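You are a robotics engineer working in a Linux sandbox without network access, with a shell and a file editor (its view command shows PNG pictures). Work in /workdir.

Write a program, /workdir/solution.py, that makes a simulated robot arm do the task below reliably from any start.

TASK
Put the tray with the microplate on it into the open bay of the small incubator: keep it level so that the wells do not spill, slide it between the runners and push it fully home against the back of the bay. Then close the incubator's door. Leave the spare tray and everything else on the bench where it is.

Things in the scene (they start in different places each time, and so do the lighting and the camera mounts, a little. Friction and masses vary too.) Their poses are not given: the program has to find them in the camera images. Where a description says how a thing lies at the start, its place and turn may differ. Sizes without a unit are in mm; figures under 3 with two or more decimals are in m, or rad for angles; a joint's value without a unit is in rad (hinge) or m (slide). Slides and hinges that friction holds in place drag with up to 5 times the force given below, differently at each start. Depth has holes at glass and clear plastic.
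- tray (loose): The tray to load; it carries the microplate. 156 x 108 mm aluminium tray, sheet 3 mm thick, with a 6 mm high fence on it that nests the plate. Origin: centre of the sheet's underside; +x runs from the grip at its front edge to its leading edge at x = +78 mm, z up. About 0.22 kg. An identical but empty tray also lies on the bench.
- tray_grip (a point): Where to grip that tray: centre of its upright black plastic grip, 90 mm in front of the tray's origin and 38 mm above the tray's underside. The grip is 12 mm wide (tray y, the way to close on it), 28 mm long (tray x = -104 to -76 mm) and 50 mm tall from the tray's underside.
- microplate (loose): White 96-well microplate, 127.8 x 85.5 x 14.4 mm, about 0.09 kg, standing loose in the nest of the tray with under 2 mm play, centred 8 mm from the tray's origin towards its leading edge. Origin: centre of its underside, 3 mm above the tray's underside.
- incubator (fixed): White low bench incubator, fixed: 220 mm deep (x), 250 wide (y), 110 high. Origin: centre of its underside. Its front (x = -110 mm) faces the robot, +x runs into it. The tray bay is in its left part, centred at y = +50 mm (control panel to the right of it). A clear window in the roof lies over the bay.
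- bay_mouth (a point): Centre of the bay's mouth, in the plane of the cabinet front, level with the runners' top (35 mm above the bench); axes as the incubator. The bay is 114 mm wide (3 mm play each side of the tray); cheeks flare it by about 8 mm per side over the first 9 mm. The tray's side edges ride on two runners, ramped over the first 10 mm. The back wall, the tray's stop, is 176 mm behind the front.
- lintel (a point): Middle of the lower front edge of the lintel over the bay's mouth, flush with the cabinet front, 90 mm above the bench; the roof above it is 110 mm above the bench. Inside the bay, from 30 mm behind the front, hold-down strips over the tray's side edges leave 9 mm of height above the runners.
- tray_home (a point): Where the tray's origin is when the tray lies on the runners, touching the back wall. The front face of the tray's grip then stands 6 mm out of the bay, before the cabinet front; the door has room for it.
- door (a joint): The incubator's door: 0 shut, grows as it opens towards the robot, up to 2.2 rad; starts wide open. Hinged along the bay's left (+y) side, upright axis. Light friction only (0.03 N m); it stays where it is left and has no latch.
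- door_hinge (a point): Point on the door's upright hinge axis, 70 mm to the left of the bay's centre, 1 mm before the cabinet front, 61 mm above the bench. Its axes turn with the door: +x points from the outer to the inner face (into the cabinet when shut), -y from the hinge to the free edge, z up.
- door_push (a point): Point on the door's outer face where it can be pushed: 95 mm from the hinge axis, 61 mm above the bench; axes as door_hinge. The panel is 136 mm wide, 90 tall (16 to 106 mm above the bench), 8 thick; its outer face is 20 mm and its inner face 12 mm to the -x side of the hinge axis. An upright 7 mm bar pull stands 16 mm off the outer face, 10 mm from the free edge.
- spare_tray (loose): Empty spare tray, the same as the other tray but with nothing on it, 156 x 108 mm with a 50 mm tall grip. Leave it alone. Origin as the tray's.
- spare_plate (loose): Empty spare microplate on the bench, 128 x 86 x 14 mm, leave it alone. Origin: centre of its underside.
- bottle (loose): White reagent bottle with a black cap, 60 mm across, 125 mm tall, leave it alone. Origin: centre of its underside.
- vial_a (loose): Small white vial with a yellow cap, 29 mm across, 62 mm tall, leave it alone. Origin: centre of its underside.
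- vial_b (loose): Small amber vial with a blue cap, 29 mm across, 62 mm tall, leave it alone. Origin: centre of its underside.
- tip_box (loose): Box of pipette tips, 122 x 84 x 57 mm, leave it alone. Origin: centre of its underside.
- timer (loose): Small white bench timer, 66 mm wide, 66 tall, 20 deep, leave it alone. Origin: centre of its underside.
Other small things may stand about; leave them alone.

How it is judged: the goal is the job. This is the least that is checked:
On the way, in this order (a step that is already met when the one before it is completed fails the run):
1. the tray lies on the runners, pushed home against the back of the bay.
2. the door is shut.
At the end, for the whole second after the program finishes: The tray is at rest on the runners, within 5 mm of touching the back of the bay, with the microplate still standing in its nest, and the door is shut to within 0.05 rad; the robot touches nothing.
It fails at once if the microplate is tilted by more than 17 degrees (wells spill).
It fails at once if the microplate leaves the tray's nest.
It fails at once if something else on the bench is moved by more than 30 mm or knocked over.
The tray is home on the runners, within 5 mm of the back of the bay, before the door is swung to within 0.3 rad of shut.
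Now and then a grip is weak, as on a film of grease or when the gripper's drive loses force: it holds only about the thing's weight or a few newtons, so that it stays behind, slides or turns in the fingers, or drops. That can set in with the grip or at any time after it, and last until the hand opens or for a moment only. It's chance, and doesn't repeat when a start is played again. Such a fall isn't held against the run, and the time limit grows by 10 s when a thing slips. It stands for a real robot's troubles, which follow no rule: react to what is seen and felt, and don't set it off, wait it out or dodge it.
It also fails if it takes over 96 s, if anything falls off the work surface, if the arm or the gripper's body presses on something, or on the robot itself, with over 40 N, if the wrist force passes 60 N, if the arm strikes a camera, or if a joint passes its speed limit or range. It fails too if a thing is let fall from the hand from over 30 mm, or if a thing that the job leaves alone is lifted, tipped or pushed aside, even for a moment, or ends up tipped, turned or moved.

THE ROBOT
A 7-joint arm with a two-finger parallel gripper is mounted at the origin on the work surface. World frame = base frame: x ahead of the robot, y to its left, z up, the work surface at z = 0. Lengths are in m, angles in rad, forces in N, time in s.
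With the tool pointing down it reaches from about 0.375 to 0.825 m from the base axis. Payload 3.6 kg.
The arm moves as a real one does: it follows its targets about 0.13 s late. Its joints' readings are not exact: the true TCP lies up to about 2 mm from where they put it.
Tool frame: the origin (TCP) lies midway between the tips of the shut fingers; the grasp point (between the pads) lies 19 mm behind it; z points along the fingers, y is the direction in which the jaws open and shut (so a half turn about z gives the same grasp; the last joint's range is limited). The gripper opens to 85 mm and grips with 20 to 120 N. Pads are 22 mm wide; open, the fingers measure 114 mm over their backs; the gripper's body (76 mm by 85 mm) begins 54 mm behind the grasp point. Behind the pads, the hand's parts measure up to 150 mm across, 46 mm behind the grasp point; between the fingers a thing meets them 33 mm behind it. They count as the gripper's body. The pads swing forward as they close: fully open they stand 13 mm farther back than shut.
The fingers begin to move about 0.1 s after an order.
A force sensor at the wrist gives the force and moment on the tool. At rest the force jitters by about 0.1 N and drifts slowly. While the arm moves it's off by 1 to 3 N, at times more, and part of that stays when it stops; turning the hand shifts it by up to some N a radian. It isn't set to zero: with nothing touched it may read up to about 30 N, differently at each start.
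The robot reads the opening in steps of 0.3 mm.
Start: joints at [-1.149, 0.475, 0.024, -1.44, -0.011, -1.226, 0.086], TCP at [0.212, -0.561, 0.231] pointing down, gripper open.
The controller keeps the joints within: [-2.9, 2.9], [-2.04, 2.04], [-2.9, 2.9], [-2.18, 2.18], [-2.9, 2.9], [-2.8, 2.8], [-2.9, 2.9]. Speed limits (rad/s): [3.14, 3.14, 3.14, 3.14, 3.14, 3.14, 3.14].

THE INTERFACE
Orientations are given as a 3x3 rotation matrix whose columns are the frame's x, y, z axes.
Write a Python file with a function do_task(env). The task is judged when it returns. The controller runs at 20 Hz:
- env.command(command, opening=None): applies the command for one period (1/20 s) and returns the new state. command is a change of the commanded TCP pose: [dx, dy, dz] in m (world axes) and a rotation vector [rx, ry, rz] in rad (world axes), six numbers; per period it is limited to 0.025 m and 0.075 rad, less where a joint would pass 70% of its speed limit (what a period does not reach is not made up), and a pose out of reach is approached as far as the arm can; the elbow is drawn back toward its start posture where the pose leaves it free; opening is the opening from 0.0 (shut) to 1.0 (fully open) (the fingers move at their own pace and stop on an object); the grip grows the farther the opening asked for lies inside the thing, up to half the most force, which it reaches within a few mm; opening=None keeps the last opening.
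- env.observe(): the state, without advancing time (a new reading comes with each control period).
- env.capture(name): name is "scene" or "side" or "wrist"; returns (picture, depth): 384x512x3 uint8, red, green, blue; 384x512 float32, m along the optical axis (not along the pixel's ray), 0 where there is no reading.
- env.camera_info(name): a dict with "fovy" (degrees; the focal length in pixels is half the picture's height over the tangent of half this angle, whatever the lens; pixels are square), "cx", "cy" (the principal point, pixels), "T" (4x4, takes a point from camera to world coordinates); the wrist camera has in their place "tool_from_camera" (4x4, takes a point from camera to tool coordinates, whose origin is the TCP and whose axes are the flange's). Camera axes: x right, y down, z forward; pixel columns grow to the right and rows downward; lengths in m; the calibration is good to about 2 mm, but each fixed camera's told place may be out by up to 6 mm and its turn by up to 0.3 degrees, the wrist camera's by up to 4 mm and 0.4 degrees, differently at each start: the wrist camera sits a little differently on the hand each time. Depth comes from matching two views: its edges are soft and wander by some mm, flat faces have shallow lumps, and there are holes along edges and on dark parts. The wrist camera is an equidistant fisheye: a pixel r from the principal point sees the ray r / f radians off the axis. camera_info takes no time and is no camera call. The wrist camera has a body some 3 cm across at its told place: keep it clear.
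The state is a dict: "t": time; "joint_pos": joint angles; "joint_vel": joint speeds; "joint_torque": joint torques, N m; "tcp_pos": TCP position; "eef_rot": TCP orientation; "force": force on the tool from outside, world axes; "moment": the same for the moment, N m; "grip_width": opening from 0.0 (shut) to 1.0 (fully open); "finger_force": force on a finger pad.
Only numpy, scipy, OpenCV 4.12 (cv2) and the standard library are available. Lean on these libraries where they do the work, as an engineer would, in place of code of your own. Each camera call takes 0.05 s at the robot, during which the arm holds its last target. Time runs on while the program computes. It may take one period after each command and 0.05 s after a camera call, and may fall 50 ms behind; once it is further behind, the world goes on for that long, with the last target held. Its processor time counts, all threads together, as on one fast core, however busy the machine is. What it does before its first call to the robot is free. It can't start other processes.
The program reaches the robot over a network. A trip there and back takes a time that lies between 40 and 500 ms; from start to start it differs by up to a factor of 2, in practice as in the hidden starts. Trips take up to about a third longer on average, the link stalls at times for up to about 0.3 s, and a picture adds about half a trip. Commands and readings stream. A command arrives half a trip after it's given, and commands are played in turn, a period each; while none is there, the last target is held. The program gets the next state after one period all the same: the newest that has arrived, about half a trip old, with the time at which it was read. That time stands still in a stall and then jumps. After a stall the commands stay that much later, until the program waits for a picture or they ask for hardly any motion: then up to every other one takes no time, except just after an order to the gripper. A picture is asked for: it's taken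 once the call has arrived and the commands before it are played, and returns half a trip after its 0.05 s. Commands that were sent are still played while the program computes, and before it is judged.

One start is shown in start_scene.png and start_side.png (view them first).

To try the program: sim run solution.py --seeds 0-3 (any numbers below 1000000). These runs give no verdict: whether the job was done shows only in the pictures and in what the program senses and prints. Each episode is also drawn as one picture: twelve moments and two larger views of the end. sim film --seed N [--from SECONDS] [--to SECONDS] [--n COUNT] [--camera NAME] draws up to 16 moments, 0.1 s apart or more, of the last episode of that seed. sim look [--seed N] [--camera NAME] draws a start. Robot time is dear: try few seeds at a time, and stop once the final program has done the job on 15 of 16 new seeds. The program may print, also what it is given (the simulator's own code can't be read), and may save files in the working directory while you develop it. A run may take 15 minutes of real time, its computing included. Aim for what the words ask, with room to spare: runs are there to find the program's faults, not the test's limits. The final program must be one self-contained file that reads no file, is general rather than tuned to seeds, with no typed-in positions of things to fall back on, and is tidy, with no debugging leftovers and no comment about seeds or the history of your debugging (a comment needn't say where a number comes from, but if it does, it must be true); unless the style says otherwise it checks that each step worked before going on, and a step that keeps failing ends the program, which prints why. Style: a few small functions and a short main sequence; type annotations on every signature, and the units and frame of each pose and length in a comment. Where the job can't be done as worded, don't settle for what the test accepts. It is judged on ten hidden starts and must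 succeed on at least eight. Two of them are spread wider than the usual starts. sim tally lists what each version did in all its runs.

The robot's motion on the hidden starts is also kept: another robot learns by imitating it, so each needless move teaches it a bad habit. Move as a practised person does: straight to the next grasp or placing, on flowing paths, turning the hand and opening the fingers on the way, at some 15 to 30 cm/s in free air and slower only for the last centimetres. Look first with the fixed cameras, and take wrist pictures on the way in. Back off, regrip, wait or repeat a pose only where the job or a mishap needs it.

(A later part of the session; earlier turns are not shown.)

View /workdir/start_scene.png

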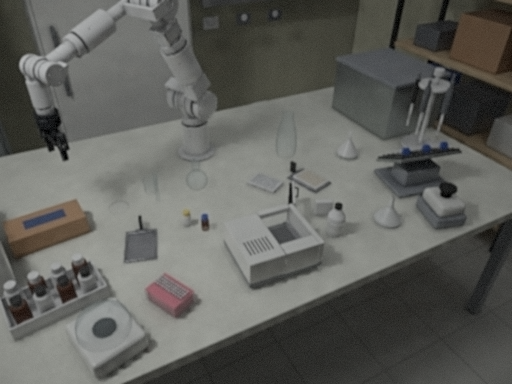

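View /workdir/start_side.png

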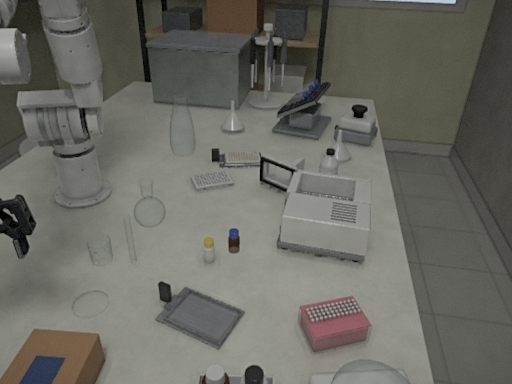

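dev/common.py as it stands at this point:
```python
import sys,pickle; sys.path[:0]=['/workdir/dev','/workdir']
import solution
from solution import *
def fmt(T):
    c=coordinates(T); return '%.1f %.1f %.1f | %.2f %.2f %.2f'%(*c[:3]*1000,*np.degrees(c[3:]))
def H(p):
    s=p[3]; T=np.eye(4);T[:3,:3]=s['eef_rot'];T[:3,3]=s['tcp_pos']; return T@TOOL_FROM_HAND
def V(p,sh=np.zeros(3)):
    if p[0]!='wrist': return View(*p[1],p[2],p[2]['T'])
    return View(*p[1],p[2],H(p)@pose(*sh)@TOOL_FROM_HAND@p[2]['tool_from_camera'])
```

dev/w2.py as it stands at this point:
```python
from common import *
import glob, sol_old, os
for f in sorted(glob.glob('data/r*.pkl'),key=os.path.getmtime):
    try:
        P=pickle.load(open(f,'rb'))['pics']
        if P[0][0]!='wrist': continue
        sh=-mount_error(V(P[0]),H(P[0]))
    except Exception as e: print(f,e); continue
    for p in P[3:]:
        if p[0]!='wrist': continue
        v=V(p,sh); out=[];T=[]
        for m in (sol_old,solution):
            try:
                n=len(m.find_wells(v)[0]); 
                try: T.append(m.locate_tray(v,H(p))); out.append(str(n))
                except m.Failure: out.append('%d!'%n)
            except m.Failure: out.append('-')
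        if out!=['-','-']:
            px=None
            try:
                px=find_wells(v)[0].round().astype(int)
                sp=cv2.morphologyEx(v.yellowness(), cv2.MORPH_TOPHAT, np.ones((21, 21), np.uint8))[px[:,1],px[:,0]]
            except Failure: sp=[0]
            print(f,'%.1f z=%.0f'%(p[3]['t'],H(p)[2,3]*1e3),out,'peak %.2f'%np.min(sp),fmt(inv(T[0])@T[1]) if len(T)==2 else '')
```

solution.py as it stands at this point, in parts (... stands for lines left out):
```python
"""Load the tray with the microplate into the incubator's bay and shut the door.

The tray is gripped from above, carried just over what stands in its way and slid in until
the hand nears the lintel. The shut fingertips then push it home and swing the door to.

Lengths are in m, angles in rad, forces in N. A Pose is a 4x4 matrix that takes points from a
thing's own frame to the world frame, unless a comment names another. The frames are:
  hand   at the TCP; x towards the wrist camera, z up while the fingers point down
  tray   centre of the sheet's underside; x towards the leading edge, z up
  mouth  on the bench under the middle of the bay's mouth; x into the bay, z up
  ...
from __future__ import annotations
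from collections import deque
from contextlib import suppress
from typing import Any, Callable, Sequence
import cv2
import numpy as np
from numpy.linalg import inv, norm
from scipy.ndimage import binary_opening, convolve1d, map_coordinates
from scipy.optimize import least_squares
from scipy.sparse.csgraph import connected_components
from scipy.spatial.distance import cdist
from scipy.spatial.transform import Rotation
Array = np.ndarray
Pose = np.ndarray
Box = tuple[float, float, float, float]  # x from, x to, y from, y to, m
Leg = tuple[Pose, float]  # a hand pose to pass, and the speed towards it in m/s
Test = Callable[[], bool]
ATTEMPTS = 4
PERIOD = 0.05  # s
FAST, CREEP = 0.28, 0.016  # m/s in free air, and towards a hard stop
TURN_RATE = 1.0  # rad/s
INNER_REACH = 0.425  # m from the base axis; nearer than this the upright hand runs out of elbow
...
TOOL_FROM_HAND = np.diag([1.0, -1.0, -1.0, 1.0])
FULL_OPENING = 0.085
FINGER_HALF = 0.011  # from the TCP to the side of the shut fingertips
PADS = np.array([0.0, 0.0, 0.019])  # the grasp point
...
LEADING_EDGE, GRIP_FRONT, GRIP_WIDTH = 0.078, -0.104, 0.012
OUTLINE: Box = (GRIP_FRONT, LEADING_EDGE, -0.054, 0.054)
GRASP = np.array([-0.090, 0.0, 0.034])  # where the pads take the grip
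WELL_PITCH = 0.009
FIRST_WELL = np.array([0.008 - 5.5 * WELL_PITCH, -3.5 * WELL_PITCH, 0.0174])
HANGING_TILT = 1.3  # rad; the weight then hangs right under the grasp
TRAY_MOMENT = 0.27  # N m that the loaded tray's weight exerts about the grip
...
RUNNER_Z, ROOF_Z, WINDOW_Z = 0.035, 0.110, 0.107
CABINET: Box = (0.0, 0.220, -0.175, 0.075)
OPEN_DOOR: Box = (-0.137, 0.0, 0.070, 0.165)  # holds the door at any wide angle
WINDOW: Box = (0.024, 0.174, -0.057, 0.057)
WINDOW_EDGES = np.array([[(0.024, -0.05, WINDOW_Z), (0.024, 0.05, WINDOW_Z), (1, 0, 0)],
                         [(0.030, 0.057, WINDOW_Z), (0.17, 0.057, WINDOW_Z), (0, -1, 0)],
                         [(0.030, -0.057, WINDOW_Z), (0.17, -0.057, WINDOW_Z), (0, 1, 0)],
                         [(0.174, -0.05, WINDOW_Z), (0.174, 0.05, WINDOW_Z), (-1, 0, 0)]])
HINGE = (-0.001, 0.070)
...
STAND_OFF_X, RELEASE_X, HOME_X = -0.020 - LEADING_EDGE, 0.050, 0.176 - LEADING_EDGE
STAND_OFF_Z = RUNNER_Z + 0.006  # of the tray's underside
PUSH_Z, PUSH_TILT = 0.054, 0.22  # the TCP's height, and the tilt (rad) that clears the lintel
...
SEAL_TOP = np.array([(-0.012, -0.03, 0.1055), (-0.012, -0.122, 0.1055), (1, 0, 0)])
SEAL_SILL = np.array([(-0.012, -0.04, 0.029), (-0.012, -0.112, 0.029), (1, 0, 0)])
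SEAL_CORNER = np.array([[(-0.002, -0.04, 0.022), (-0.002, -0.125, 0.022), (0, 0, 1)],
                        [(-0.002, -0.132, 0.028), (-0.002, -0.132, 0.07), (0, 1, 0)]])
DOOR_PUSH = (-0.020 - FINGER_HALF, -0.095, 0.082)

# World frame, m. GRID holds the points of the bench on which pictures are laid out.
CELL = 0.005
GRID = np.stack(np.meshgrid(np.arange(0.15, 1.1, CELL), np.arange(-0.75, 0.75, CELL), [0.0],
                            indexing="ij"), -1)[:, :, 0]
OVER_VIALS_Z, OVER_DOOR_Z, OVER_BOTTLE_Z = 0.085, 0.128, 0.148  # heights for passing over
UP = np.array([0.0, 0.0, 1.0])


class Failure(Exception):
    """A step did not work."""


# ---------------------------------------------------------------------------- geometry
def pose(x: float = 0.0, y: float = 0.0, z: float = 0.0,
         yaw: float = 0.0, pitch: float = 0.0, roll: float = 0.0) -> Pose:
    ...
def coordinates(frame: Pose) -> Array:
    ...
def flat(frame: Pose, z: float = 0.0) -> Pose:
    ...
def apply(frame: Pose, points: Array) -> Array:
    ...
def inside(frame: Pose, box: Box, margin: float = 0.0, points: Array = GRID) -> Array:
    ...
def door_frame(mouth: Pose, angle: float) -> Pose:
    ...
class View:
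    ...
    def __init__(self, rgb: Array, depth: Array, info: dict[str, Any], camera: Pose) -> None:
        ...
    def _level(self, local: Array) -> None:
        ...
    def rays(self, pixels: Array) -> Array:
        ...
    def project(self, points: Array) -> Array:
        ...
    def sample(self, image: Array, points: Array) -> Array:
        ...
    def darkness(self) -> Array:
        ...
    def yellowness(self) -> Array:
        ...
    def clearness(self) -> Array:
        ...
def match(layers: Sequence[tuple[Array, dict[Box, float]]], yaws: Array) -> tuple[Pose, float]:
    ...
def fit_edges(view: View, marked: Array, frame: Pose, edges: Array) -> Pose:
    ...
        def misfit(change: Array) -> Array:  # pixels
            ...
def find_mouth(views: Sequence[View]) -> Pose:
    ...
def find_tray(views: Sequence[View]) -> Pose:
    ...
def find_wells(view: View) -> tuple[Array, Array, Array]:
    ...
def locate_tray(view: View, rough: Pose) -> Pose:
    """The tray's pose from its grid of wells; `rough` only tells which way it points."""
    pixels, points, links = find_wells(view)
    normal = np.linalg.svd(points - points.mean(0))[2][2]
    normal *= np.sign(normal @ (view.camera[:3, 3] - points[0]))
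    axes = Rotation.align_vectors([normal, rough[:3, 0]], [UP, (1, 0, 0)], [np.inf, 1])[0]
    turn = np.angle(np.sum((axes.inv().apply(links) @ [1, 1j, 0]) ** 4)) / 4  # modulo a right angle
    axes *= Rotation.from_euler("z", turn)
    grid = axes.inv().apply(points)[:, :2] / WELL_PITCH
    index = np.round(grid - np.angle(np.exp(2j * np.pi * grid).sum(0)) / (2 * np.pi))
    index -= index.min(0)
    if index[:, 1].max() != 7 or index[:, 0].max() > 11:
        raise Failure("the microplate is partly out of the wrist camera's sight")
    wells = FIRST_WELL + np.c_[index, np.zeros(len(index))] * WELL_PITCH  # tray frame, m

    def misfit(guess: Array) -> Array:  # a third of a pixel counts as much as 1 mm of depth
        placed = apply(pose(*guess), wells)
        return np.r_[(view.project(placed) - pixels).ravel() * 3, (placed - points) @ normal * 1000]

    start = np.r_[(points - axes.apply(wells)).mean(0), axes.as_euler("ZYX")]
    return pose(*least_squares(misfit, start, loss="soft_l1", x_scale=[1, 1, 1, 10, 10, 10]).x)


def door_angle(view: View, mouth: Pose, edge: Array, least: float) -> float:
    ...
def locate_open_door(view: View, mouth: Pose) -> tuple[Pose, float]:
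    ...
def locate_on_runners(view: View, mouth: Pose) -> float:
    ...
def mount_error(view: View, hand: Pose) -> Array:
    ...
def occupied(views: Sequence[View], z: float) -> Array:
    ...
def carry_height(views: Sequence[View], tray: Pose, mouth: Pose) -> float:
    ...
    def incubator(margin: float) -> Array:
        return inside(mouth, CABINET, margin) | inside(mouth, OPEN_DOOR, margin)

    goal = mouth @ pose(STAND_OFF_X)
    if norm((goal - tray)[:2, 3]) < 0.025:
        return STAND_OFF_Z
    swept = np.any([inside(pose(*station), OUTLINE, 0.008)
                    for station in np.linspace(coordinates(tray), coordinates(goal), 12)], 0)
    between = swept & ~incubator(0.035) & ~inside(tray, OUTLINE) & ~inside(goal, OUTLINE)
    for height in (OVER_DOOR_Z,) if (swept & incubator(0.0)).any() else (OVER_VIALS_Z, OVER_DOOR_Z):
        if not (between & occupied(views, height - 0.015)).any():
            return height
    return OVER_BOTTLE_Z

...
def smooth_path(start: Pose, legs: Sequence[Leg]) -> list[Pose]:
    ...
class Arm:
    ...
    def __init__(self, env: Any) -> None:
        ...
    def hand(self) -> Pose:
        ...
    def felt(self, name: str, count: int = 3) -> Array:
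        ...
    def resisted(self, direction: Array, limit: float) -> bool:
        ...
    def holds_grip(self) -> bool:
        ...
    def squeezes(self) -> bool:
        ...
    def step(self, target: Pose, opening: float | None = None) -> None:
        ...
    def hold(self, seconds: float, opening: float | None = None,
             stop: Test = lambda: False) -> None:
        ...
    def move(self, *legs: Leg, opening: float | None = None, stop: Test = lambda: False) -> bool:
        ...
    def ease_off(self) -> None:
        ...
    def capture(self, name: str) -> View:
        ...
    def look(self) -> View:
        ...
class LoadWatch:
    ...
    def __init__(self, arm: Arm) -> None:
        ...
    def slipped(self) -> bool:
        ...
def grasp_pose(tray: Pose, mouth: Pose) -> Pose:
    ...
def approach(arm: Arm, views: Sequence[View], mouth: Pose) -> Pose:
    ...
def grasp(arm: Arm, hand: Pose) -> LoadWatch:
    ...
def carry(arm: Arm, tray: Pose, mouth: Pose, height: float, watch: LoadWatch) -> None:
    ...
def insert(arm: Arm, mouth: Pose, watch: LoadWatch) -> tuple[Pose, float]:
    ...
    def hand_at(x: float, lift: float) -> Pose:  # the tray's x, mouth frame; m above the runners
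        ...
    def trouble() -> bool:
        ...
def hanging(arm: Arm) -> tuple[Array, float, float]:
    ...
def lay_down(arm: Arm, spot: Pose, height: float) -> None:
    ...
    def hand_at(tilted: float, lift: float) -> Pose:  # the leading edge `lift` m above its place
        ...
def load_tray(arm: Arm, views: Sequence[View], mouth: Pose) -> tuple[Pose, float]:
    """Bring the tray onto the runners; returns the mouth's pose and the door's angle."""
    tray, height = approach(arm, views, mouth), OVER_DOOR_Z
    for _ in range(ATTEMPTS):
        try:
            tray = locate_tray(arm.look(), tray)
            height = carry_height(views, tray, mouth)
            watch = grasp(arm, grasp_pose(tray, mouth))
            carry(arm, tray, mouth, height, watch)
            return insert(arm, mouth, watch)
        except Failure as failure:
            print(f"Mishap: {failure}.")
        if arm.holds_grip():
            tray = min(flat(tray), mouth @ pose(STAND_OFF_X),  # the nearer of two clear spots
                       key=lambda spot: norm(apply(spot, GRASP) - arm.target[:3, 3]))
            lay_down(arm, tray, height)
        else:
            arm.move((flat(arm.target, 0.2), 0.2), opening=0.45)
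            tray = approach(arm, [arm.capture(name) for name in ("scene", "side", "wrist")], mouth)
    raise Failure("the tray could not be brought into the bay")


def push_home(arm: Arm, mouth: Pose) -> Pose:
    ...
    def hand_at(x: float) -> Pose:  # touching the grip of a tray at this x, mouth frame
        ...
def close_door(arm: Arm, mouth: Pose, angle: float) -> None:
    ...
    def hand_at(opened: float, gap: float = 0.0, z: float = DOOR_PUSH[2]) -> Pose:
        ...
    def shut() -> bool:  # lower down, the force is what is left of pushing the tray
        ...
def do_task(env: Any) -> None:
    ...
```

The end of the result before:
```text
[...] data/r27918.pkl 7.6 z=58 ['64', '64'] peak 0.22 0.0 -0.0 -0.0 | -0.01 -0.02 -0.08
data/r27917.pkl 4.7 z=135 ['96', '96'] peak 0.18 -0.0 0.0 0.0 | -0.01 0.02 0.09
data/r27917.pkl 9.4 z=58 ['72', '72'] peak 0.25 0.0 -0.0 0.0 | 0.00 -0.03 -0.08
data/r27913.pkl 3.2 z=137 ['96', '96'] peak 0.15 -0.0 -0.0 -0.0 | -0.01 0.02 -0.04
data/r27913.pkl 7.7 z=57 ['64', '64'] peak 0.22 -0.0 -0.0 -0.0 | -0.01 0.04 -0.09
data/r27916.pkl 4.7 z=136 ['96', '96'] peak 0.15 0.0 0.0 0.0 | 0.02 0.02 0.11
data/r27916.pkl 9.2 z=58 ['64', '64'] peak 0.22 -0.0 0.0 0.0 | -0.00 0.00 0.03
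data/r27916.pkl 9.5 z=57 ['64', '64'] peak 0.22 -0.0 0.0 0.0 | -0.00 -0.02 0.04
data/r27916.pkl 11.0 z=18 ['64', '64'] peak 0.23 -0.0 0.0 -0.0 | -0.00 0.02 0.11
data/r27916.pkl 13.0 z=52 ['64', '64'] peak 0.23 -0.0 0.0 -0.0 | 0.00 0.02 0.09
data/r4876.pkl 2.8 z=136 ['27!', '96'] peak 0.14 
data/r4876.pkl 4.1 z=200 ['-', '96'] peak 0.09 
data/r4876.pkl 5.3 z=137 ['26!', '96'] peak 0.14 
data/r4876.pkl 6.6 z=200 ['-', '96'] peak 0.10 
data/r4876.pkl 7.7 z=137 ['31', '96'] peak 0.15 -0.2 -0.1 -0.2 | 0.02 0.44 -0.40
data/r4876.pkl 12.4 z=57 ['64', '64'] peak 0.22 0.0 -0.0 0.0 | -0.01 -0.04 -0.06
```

```bash
cd /workdir && cat > dev/w3.py <<'E'
from common import *
import sol_old
P=pickle.load(open('data/r23064.pkl','rb'))['pics']; sh=-mount_error(V(P[0]),H(P[0]))
p=[p for p in P if p[0]=='wrist' and abs(p[3]['t']-11.4)<.1][0]
v=V(p,sh); ims=[]
for m in (sol_old,solution):
    im=p[1][0][...,::-1].copy()
    for q in m.find_wells(v)[0]: cv2.circle(im,tuple(q.round().astype(int)),1,(0,0,255),-1)
    ims.append(im); print(fmt(m.locate_tray(v,H(p))))
cv2.imwrite('pics/b.png',cv2.resize(np.hstack(ims),None,fx=1.5,fy=1.5))
E
python dev/w3.py
```

View /workdir/pics/b.png

```text
363.5 36.0 13.0 | -9.68 10.93 0.14
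372.2 34.5 11.4 | -9.67 11.06 0.08
```

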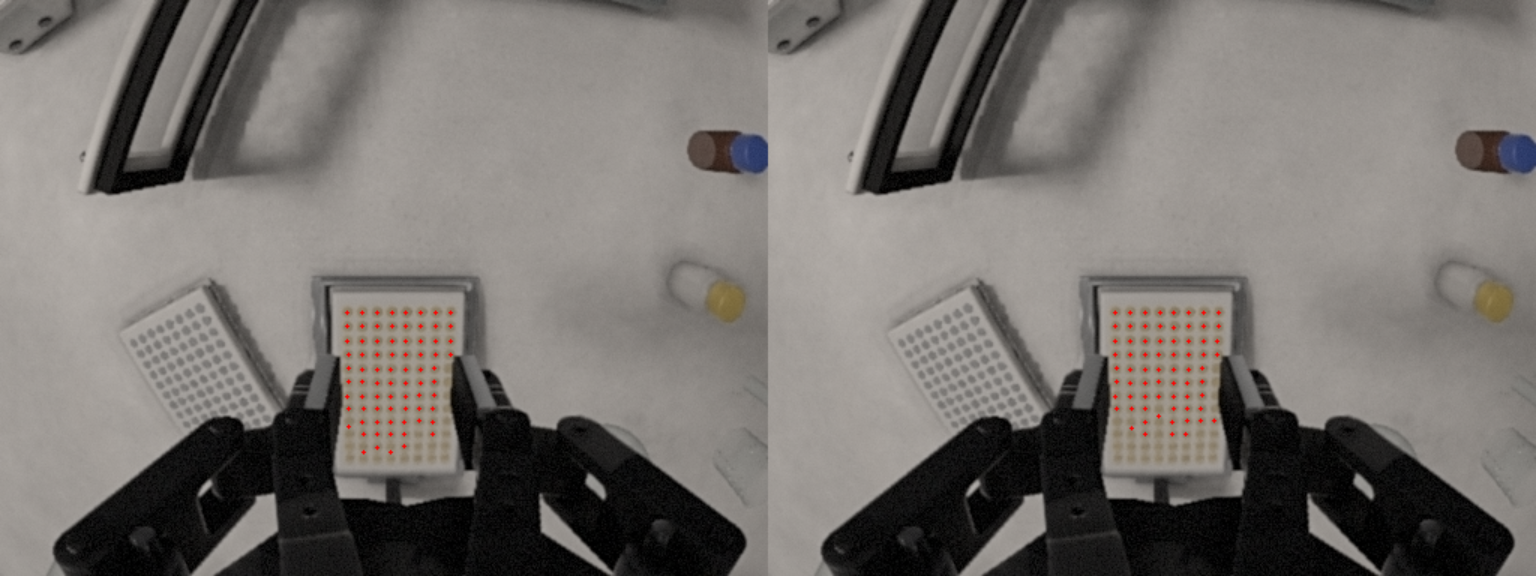

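```bash
cd /workdir && python - <<'E'
s=open('solution.py').read()
old="    if index[:, 1].max() != 7 or index[:, 0].max() > 11:\n"
new="    if index[:, 1].max() != 7 or index[:, 0].max() > 11 or (index[:, 0] == 0).sum() < 6:\n"
assert old in s
open('solution.py','w').write(s.replace(old,new))
E
python dev/w2.py | grep -E "!|'-'"; sim run solution.py --seeds 204-207
```

```text
data/r23064.pkl 11.4 z=137 ['76', '69!'] peak 0.07 
data/r4876.pkl 2.8 z=136 ['27!', '96'] peak 0.14 
data/r4876.pkl 4.1 z=200 ['-', '96'] peak 0.09 
data/r4876.pkl 5.3 z=137 ['26!', '96'] peak 0.14 
data/r4876.pkl 6.6 z=200 ['-', '96'] peak 0.10 
seed 204: ran (23.57 s, 0.38 s of it while the program computed)
  peaks (forces smoothed over 0.04 s; joint_speed as a share of its limit): {'wrist_N': 24.08, 'joint_speed': 0.59}
  printed:
    Mishap: the tray slipped in the fingers.
    The tray is home and the door is shut.
seed 205: ran (17.99 s, 0.42 s of it while the program computed)
  peaks (forces smoothed over 0.04 s; joint_speed as a share of its limit): {'wrist_N': 17.08, 'joint_speed': 0.33}
  printed:
    The tray is home and the door is shut.
seed 206: ran (20.22 s, 0.38 s of it while the program computed)
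  peaks (forces smoothed over 0.04 s; joint_speed as a share of its limit): {'wrist_N': 17.01, 'joint_speed': 0.31}
  printed:
    The tray is home and the door is shut.
seed 207: ran (23.92 s, 0.38 s of it while the program computed)
  peaks (forces smoothed over 0.04 s; joint_speed as a share of its limit): {'wrist_N': 19.36, 'joint_speed': 0.35}
  printed:
    Mishap: the tray slipped in the fingers.
    The tray is home and the door is shut.
seed 204 drawn, picture: /workdir/pics/film_45_204.png
seed 205 drawn, picture: /workdir/pics/film_45_205.png
seed 206 drawn, picture: /workdir/pics/film_45_206.png
seed 207 drawn, picture: /workdir/pics/film_45_207.png
4 run
```

View /workdir/pics/film_45_204.png

View /workdir/pics/film_45_207.png

```bash
cd /workdir && sim tally | tail -4
```

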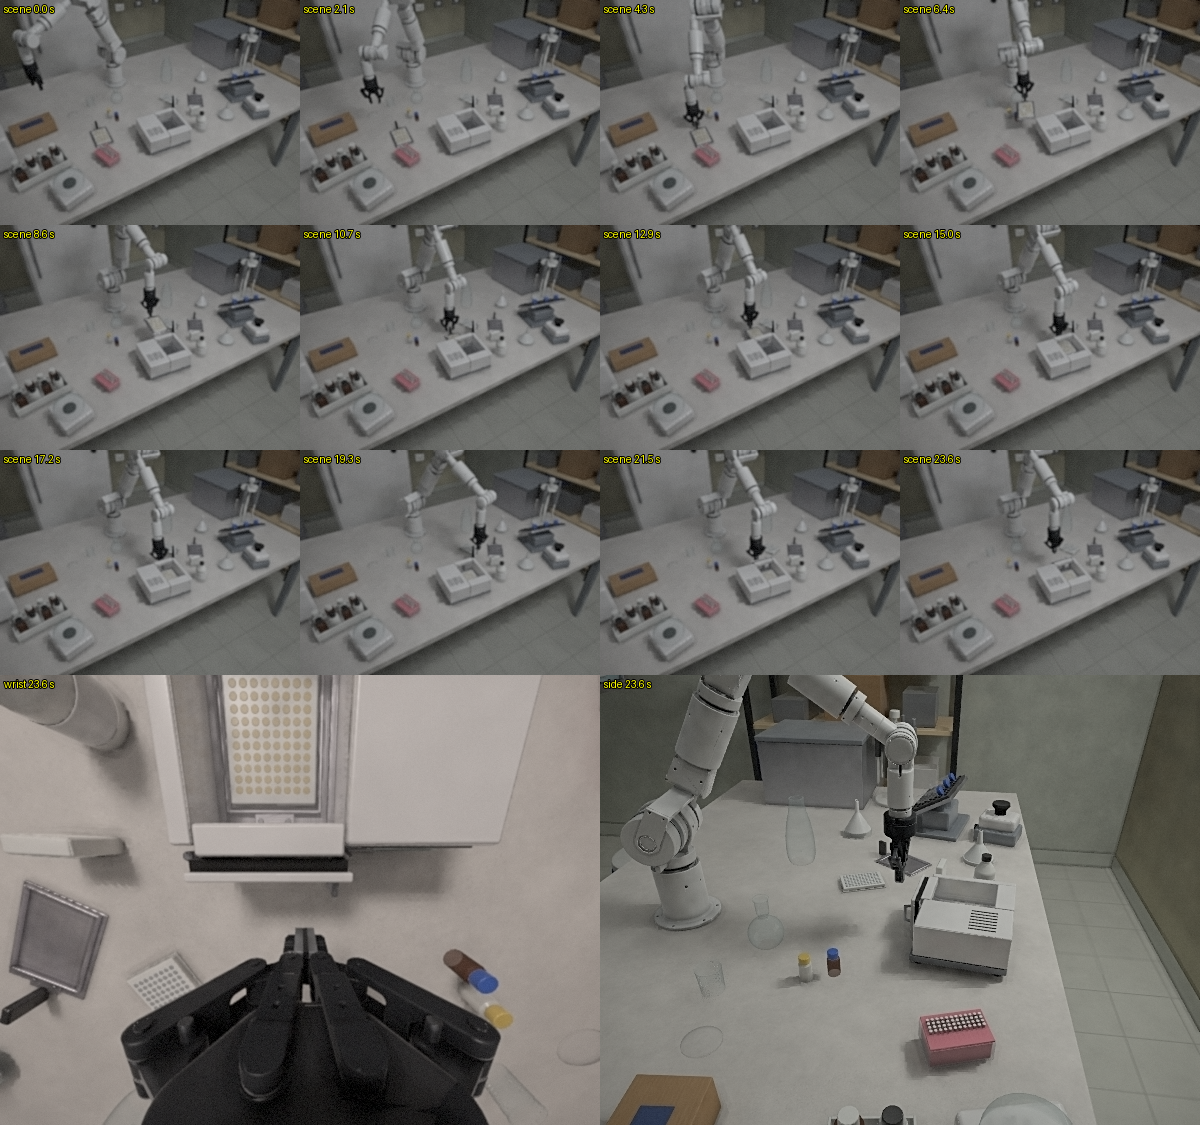

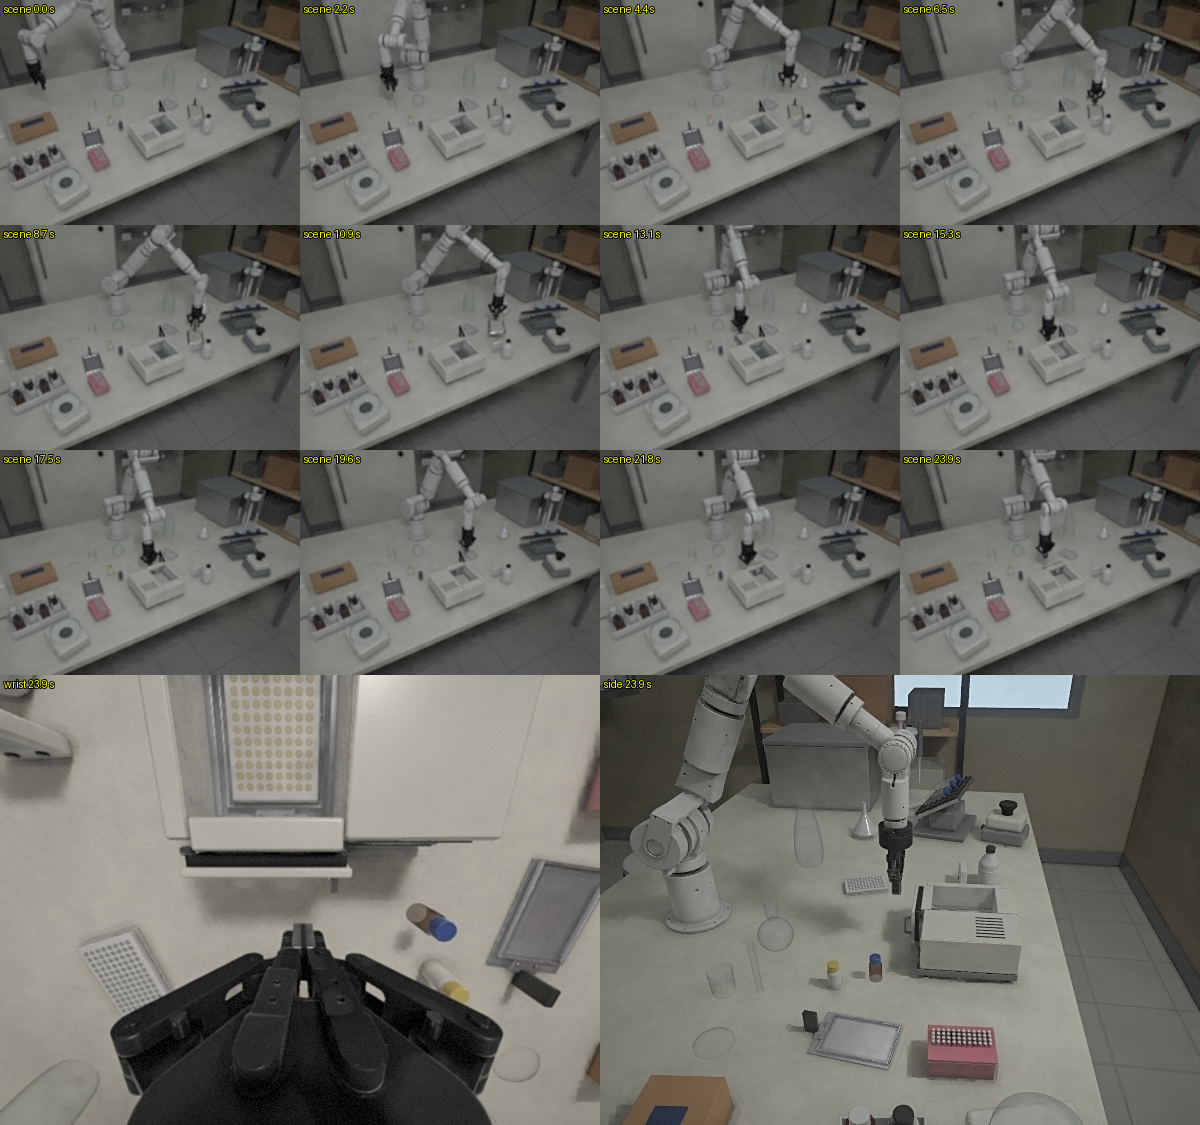

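```text
version 12, dev/f_off.py: 1 runs, on seeds 3; peak wrist force 19 N, highest fall 2 mm, largest shift of a thing to be left alone 0 mm
version 13, dev/wrap.py: 5 runs, on seeds 100-103,201; peak wrist force 22 N, highest fall 2 mm, largest shift of a thing to be left alone 0 mm
version 14, solution.py: 4 runs, on seeds 200-203; peak wrist force 23 N, highest fall 2 mm, largest shift of a thing to be left alone 0 mm
version 15, solution.py as it stands: 4 runs, on seeds 204-207; peak wrist force 24 N, highest fall 4 mm, largest shift of a thing to be left alone 0 mm
```

```bash
cd /workdir && sim film --seed 204 --from 5.2 --to 9.7 --n 16 --camera side; sim film --seed 207 --from 6.8 --to 9.8 --n 16 --camera side
```

```text
picture: /workdir/pics/part_3_204.png
picture: /workdir/pics/part_4_207.png
```

View /workdir/pics/part_3_204.png

View /workdir/pics/part_4_207.png

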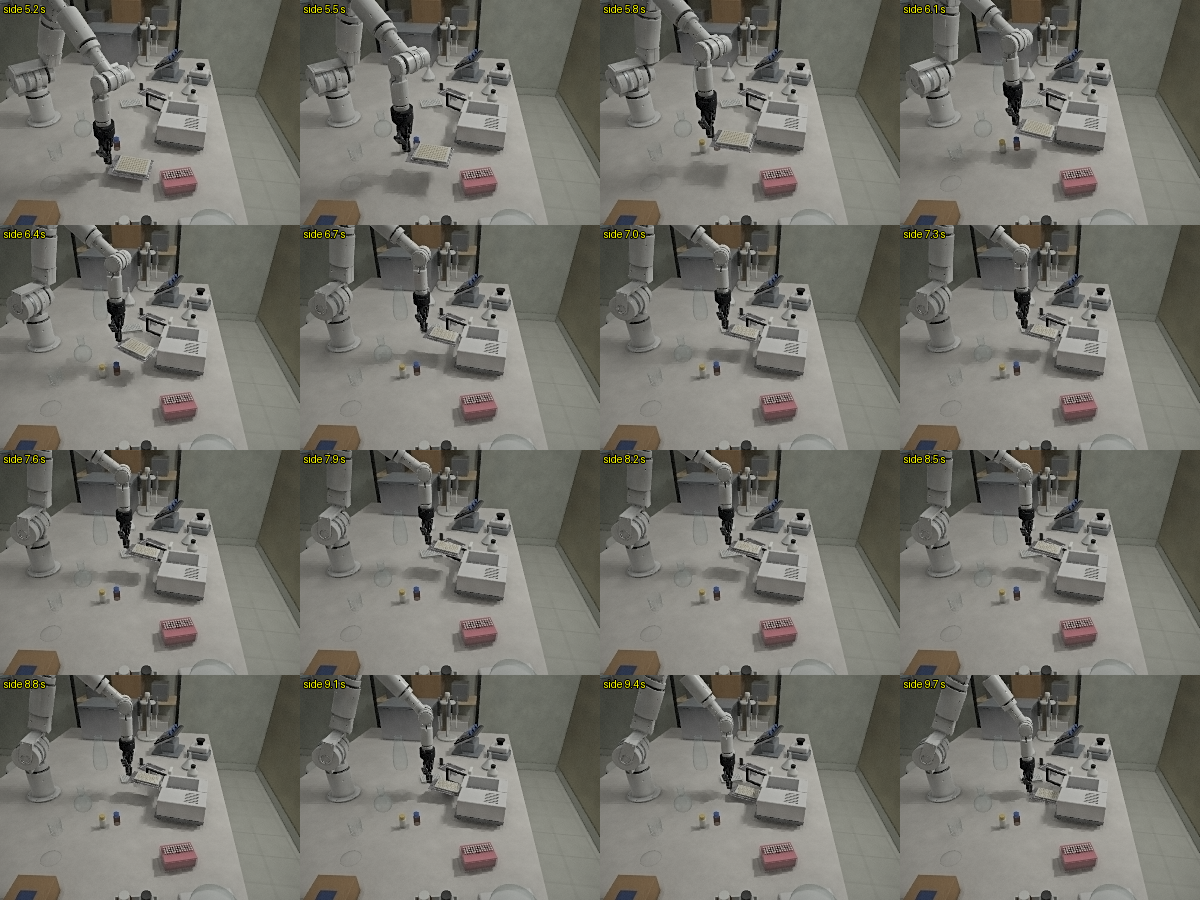

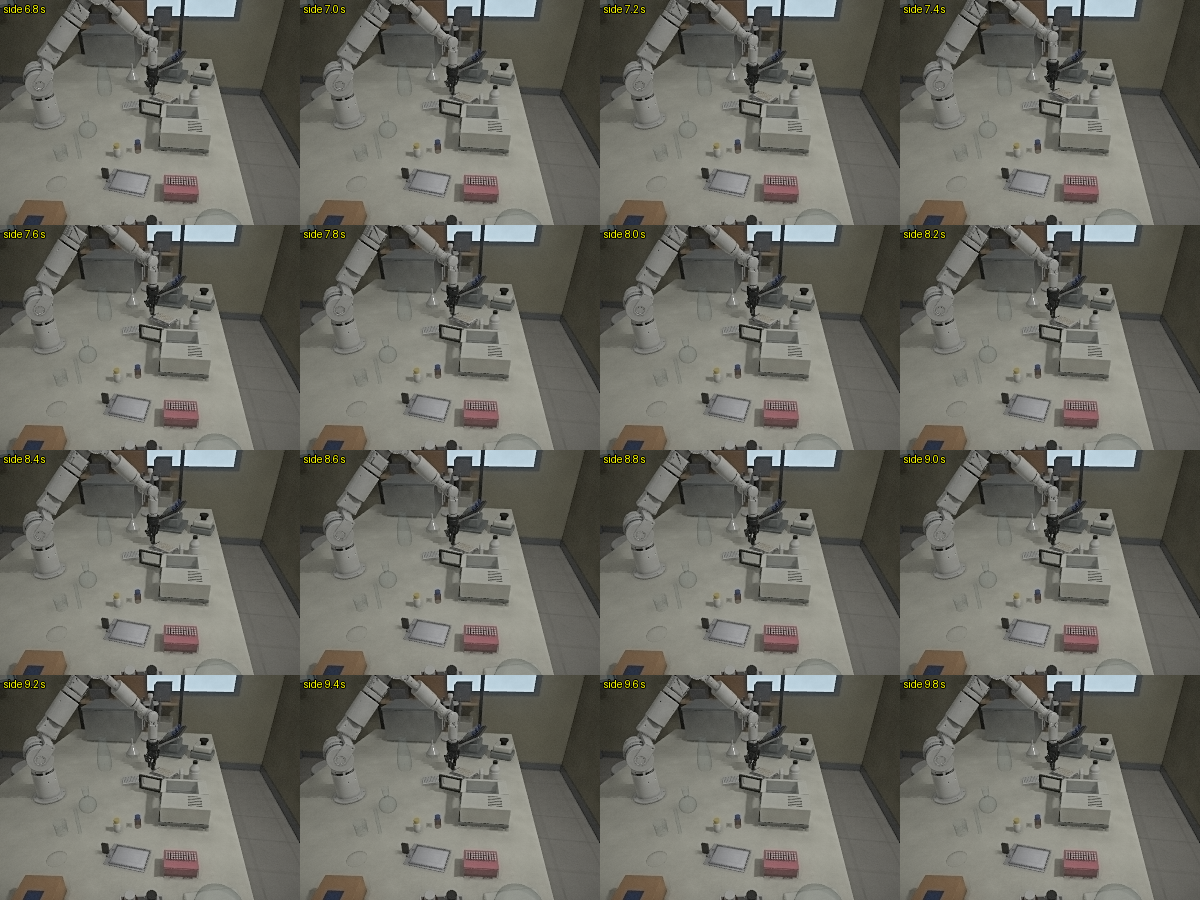

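```bash
cd /workdir && sim film --seed 204 --from 5.9 --to 7.0 --n 12 --camera wrist; sim film --seed 204 --from 5.9 --to 7.0 --n 12 --camera side
```

```text
picture: /workdir/pics/part_5_204.png
picture: /workdir/pics/part_6_204.png
```

View /workdir/pics/part_5_204.png

View /workdir/pics/part_6_204.png

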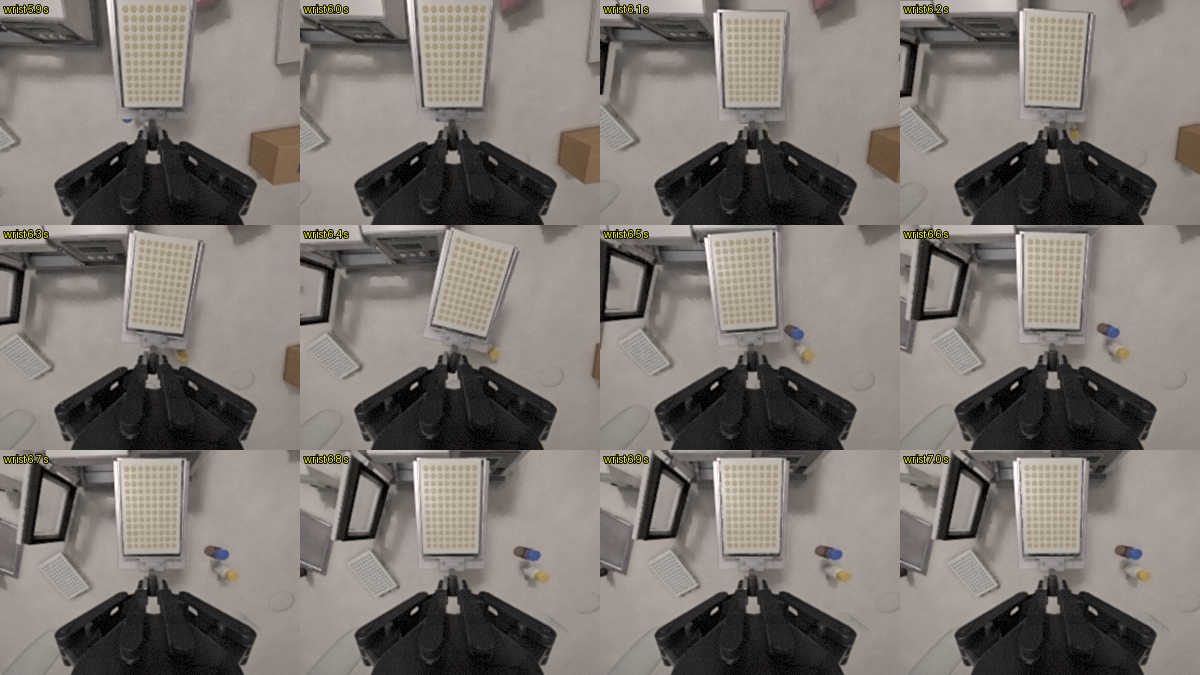

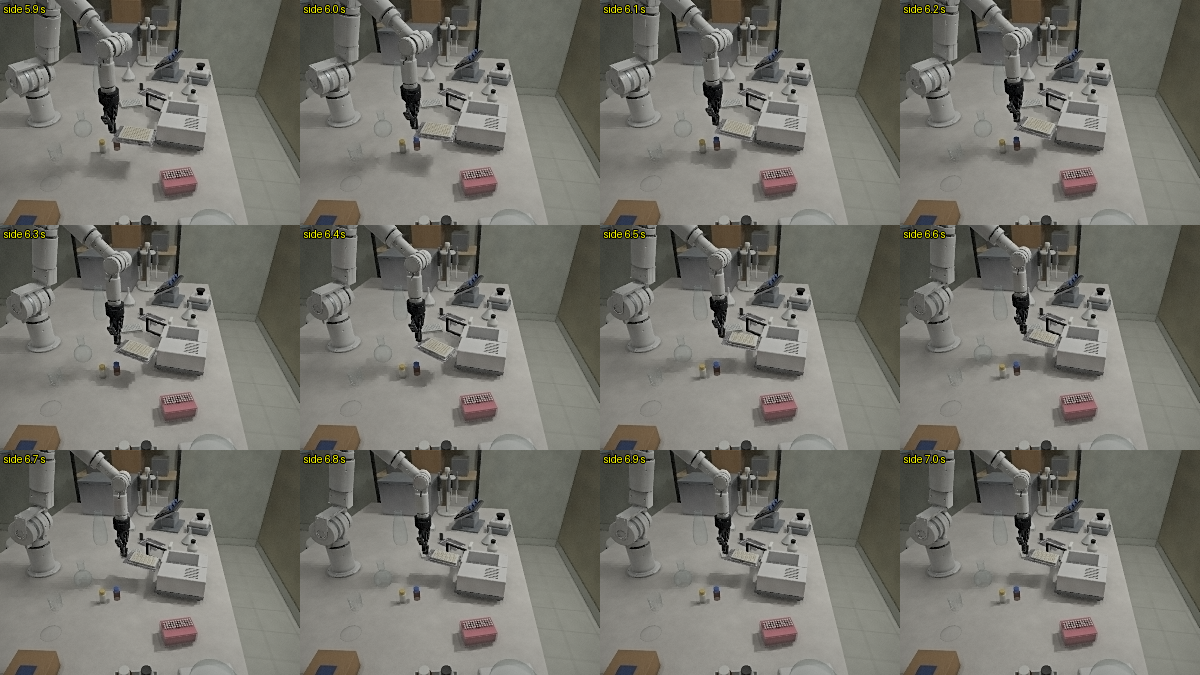

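```bash
cd /workdir && cat > dev/tilt.py <<'E'
"""Plate tilt against the hand from the frames of a wrist film (300x225 tiles)."""
from common import *
info=pickle.load(open('data/r4876.pkl','rb'))['pics'][0][2]
film=cv2.imread(sys.argv[1])[...,::-1]; g=np.array([.09,0,-.015,0,0,0.])
for r in range(film.shape[0]//225):
  for c in range(4):
    im=cv2.resize(film[r*225:(r+1)*225,c*300:(c+1)*300],(512,384),interpolation=cv2.INTER_CUBIC)
    v=View(im,np.zeros((384,512),'f4'),info,TOOL_FROM_HAND@info['tool_from_camera'])
    sp=cv2.morphologyEx(v.yellowness(),cv2.MORPH_TOPHAT,np.ones((21,21),np.uint8)); sp[v.darkness()>.6]=0; sp[:,:190]=0; sp[:,365:]=0; sp[200:]=0
    m=(sp>np.maximum(.7*cv2.dilate(sp,np.ones((9,9),np.uint8)),.08)).astype('u1')
    _,_,st,px=cv2.connectedComponentsWithStats(m,connectivity=4); px=px[(st[:,4]>8)&(st[:,4]<120)&(st[:,1]>0)]
    W=FIRST_WELL+np.array([(i,j,0) for i in range(12) for j in range(8)])*WELL_PITCH; best=None
    f=lambda q:cdist(px,v.project(apply(pose(*q),W))).min(1)
    for pit in np.radians([0,4,8,12,16,20]):
      for yaw in np.radians([-16,-12,-8,-4,0,4]):
        for rol in (-.1,0,.1):
          s=least_squares(f,coordinates(pose(*PADS)@pose(yaw=yaw,pitch=pit,roll=rol)@pose(*-GRASP)),loss='cauchy',f_scale=1.5,x_scale=[1,1,1,10,10,10],max_nfev=25)
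          if best is None or s.cost<best.cost: best=s
    T=pose(*best.x); print(r*4+c,len(px),fmt(T),'tilt %.1f'%np.degrees(np.arccos(T[2,2])),'med err %.2f'%np.median(f(best.x)))
E
python dev/tilt.py pics/part_5_204.png
```

```text
0 86 69.3 3.5 -95.3 | -0.49 -8.40 12.95 tilt 15.4 med err 2.65
1 83 68.4 2.0 -92.3 | -0.36 -3.92 7.38 tilt 8.4 med err 2.18
2 31 98.5 7.5 -102.0 | 2.86 37.73 25.21 tilt 44.3 med err 3.11
3 28 84.3 -7.7 -114.9 | -1.46 33.45 13.97 tilt 35.9 med err 2.91
4 39 83.7 -25.5 -100.1 | -6.83 -5.73 9.80 tilt 11.3 med err 1.37
5 46 105.5 -35.3 -98.6 | -14.72 6.18 13.94 tilt 15.2 med err 1.98
6 25 68.2 -0.5 -41.2 | -0.23 18.62 -9.35 tilt 20.8 med err 2.91
7 26 100.1 -20.6 -98.1 | -8.41 38.88 -14.26 tilt 41.0 med err 2.16
8 21 67.7 11.2 -48.2 | -3.91 20.14 -8.35 tilt 21.7 med err 2.81
9 19 76.7 12.3 -56.2 | -10.66 38.55 -5.71 tilt 38.9 med err 3.48
10 16 101.1 -10.2 -95.7 | -32.96 34.12 -1.17 tilt 34.1 med err 2.91
11 20 103.3 3.4 -104.4 | -4.86 43.56 -2.15 tilt 43.6 med err 1.82
```

```bash
cd /workdir && python - <<'E'
import sys; sys.path[:0]=['dev']
from common import *
info=pickle.load(open('data/r4876.pkl','rb'))['pics'][0][2]
v=View(np.zeros((384,512,3),'u1'),np.zeros((384,512),'f4'),info,TOOL_FROM_HAND@info['tool_from_camera'])
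C=np.array([(.0719,.0427,.0174),(.0719,-.0427,.0174),(-.0559,-.0427,.0174),(-.0559,.0427,.0174)])
for d in (0,6,9,12,15,18,21):
    T=pose(*PADS)@pose(pitch=np.radians(d))@pose(*-GRASP); print(d,(v.project(apply(T,C))*300/512).round(0).tolist())
f=cv2.imread('pics/part_5_204.png')
t=lambda k:f[k//4*225:k//4*225+135,k%4*300+100:k%4*300+230]
cv2.imwrite('pics/b.png',cv2.resize(np.hstack([t(1),t(2),t(5),t(11)]),None,fx=3,fy=3,interpolation=cv2.INTER_CUBIC))
E
```

View /workdir/pics/b.png

```text
0 [[104.0, -37.0], [206.0, -36.0], [206.0, 109.0], [104.0, 109.0]]
6 [[108.0, -27.0], [201.0, -26.0], [204.0, 110.0], [105.0, 110.0]]
9 [[110.0, -22.0], [199.0, -20.0], [204.0, 111.0], [106.0, 111.0]]
12 [[111.0, -16.0], [197.0, -15.0], [203.0, 112.0], [106.0, 112.0]]
15 [[113.0, -11.0], [195.0, -10.0], [203.0, 113.0], [107.0, 112.0]]
18 [[114.0, -6.0], [194.0, -5.0], [202.0, 113.0], [107.0, 113.0]]
21 [[115.0, -1.0], [192.0, -0.0], [201.0, 115.0], [108.0, 114.0]]
```

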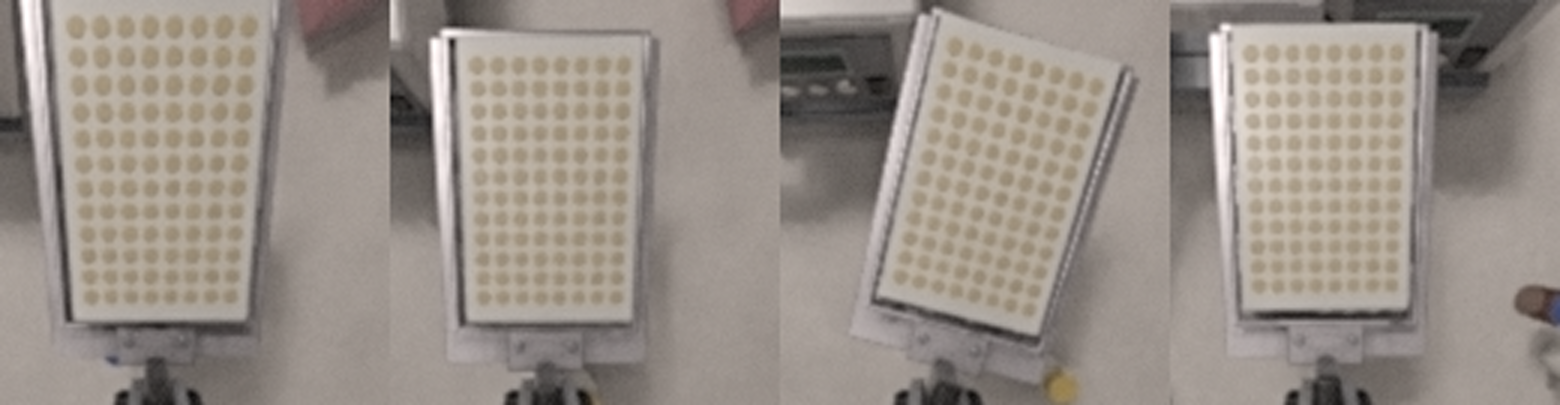

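```bash
cd /workdir && python - <<'E'
import sys; sys.path[:0]=['dev']
from common import *
info=pickle.load(open('data/r4876.pkl','rb'))['pics'][0][2]; print(info['fovy'])
cam=TOOL_FROM_HAND@info['tool_from_camera']
def tile(p,k): return (np.array(p,float)-[390*k,0])/3+[100,0]
W=lambda rows:FIRST_WELL+np.array([(rows,7,0),(rows,0,0),(0,0,0),(0,7,0)])*WELL_PITCH
obs=[(tile([(77,27),(246,27),(231,297),(91,297)],0),10),(tile([(477,65),(623,65),(614,298),(485,298)],1),11),
(tile([(955,46),(1097,85),(1029,309),(901,277)],2),11),(tile([(1251,53),(1397,53),(1392,285),(1264,285)],3),11)]
for fish in (0,1):
  def proj(P,q):
    l=apply(inv(cam),P); r=norm(l[:,:2],axis=1,keepdims=True)
    return l[:,:2]/r*(np.arctan2(r,l[:,2:]) if fish else r/l[:,2:])*q[0]+q[1:3]
  T0=pose(*PADS)@pose(*-GRASP)
  s=least_squares(lambda q:(proj(apply(T0,W(10)),q)-obs[0][0]).ravel(),[120,150,112]); print('fish',fish,s.x,abs(s.fun).max())
  for o,n in obs:
    r=least_squares(lambda q:(proj(apply(pose(*q),W(n)),s.x)-o).ravel(),coordinates(T0)); T=pose(*r.x)
    print(fmt(T),'tilt %.1f'%np.degrees(np.arccos(T[2,2])),abs(r.fun).max().round(2),(apply(inv(T),PADS)*1e3).round())
E
```

```text
64.42920974999612
fish 0 [113.0249048  149.14145678 110.6118444 ] 2.98016179563308
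90.3 0.5 -15.6 | 0.67 -1.51 3.50 tilt 3.8 2.64 [-89.   3.  37.]
82.1 -0.3 -40.9 | 0.28 4.65 0.62 tilt 4.7 0.33 [-87.   1.  53.]
83.0 -23.1 -38.9 | -14.01 5.90 -2.12 tilt 6.3 0.13 [-92.   1.  49.]
87.8 1.5 -43.9 | 1.14 4.71 2.13 tilt 5.2 0.5 [-93.   2.  55.]
fish 1 [138.68104552 148.90225579 111.38267494] 6.933461622690459
89.9 4.5 -11.9 | 0.27 -9.92 23.06 tilt 25.0 5.99 [-83.  14.  44.]
81.0 0.9 -49.8 | 0.24 -6.83 6.68 tilt 9.5 1.92 [-72.   8.  77.]
83.0 -21.3 -45.1 | -12.99 -8.80 5.41 tilt 10.3 2.3 [-75.   9.  76.]
86.8 2.7 -50.3 | 0.97 -7.94 8.08 tilt 11.3 2.27 [-76.  10.  80.]
```

```bash
cd /workdir && python - <<'E'
s=open('solution.py').read()
def rep(a,b):
    global s
    assert s.count(a)==1,a
    s=s.replace(a,b)
rep("# heights for passing over\n","# heights for passing over\nSAG = 0.025  # more for the carried tray, which sinks if it slips in the fingers\n")
rep("            return height\n    return OVER_BOTTLE_Z\n","            return height + SAG\n    return OVER_BOTTLE_Z + SAG\n")
rep("approach(arm, views, mouth), OVER_DOOR_Z\n","approach(arm, views, mouth), OVER_DOOR_Z + SAG\n")
rep("lay_down(arm, tray, height)\n","lay_down(arm, tray, height - SAG)\n")
rep("The tray is gripped from above, carried just over what stands in its way and slid in until\nthe hand nears the lintel.","The tray is gripped from above, carried over what stands in its way and slid in until the\nhand nears the lintel.")
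open('solution.py','w').write(s)
E
head -5 solution.py; awk 'length>100' solution.py; sim run solution.py --seeds 208-211
```

```text
"""Load the tray with the microplate into the incubator's bay and shut the door.

The tray is gripped from above, carried over what stands in its way and slid in until the
hand nears the lintel. The shut fingertips then push it home and swing the door to.

seed 208: ran (19.95 s, 0.59 s of it while the program computed)
  peaks (forces smoothed over 0.04 s; joint_speed as a share of its limit): {'wrist_N': 19.86, 'joint_speed': 0.33}
  printed:
    The tray is home and the door is shut.
seed 209: ran (20.64 s, 0.3 s of it while the program computed)
  peaks (forces smoothed over 0.04 s; joint_speed as a share of its limit): {'wrist_N': 20.31, 'joint_speed': 0.32}
  printed:
    The tray is home and the door is shut.
seed 210: ran (20.17 s, 0.41 s of it while the program computed)
  peaks (forces smoothed over 0.04 s; joint_speed as a share of its limit): {'wrist_N': 21.01, 'joint_speed': 0.33}
  printed:
    The tray is home and the door is shut.
seed 211: ran (18.27 s, 0.28 s of it while the program computed)
  peaks (forces smoothed over 0.04 s; joint_speed as a share of its limit): {'wrist_N': 19.52, 'joint_speed': 0.32}
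  printed:
    The tray is home and the door is shut.
seed 208 drawn, picture: /workdir/pics/film_49_208.png
seed 209 drawn, picture: /workdir/pics/film_49_209.png
seed 210 drawn, picture: /workdir/pics/film_49_210.png
seed 211 drawn, picture: /workdir/pics/film_49_211.png
4 run
```

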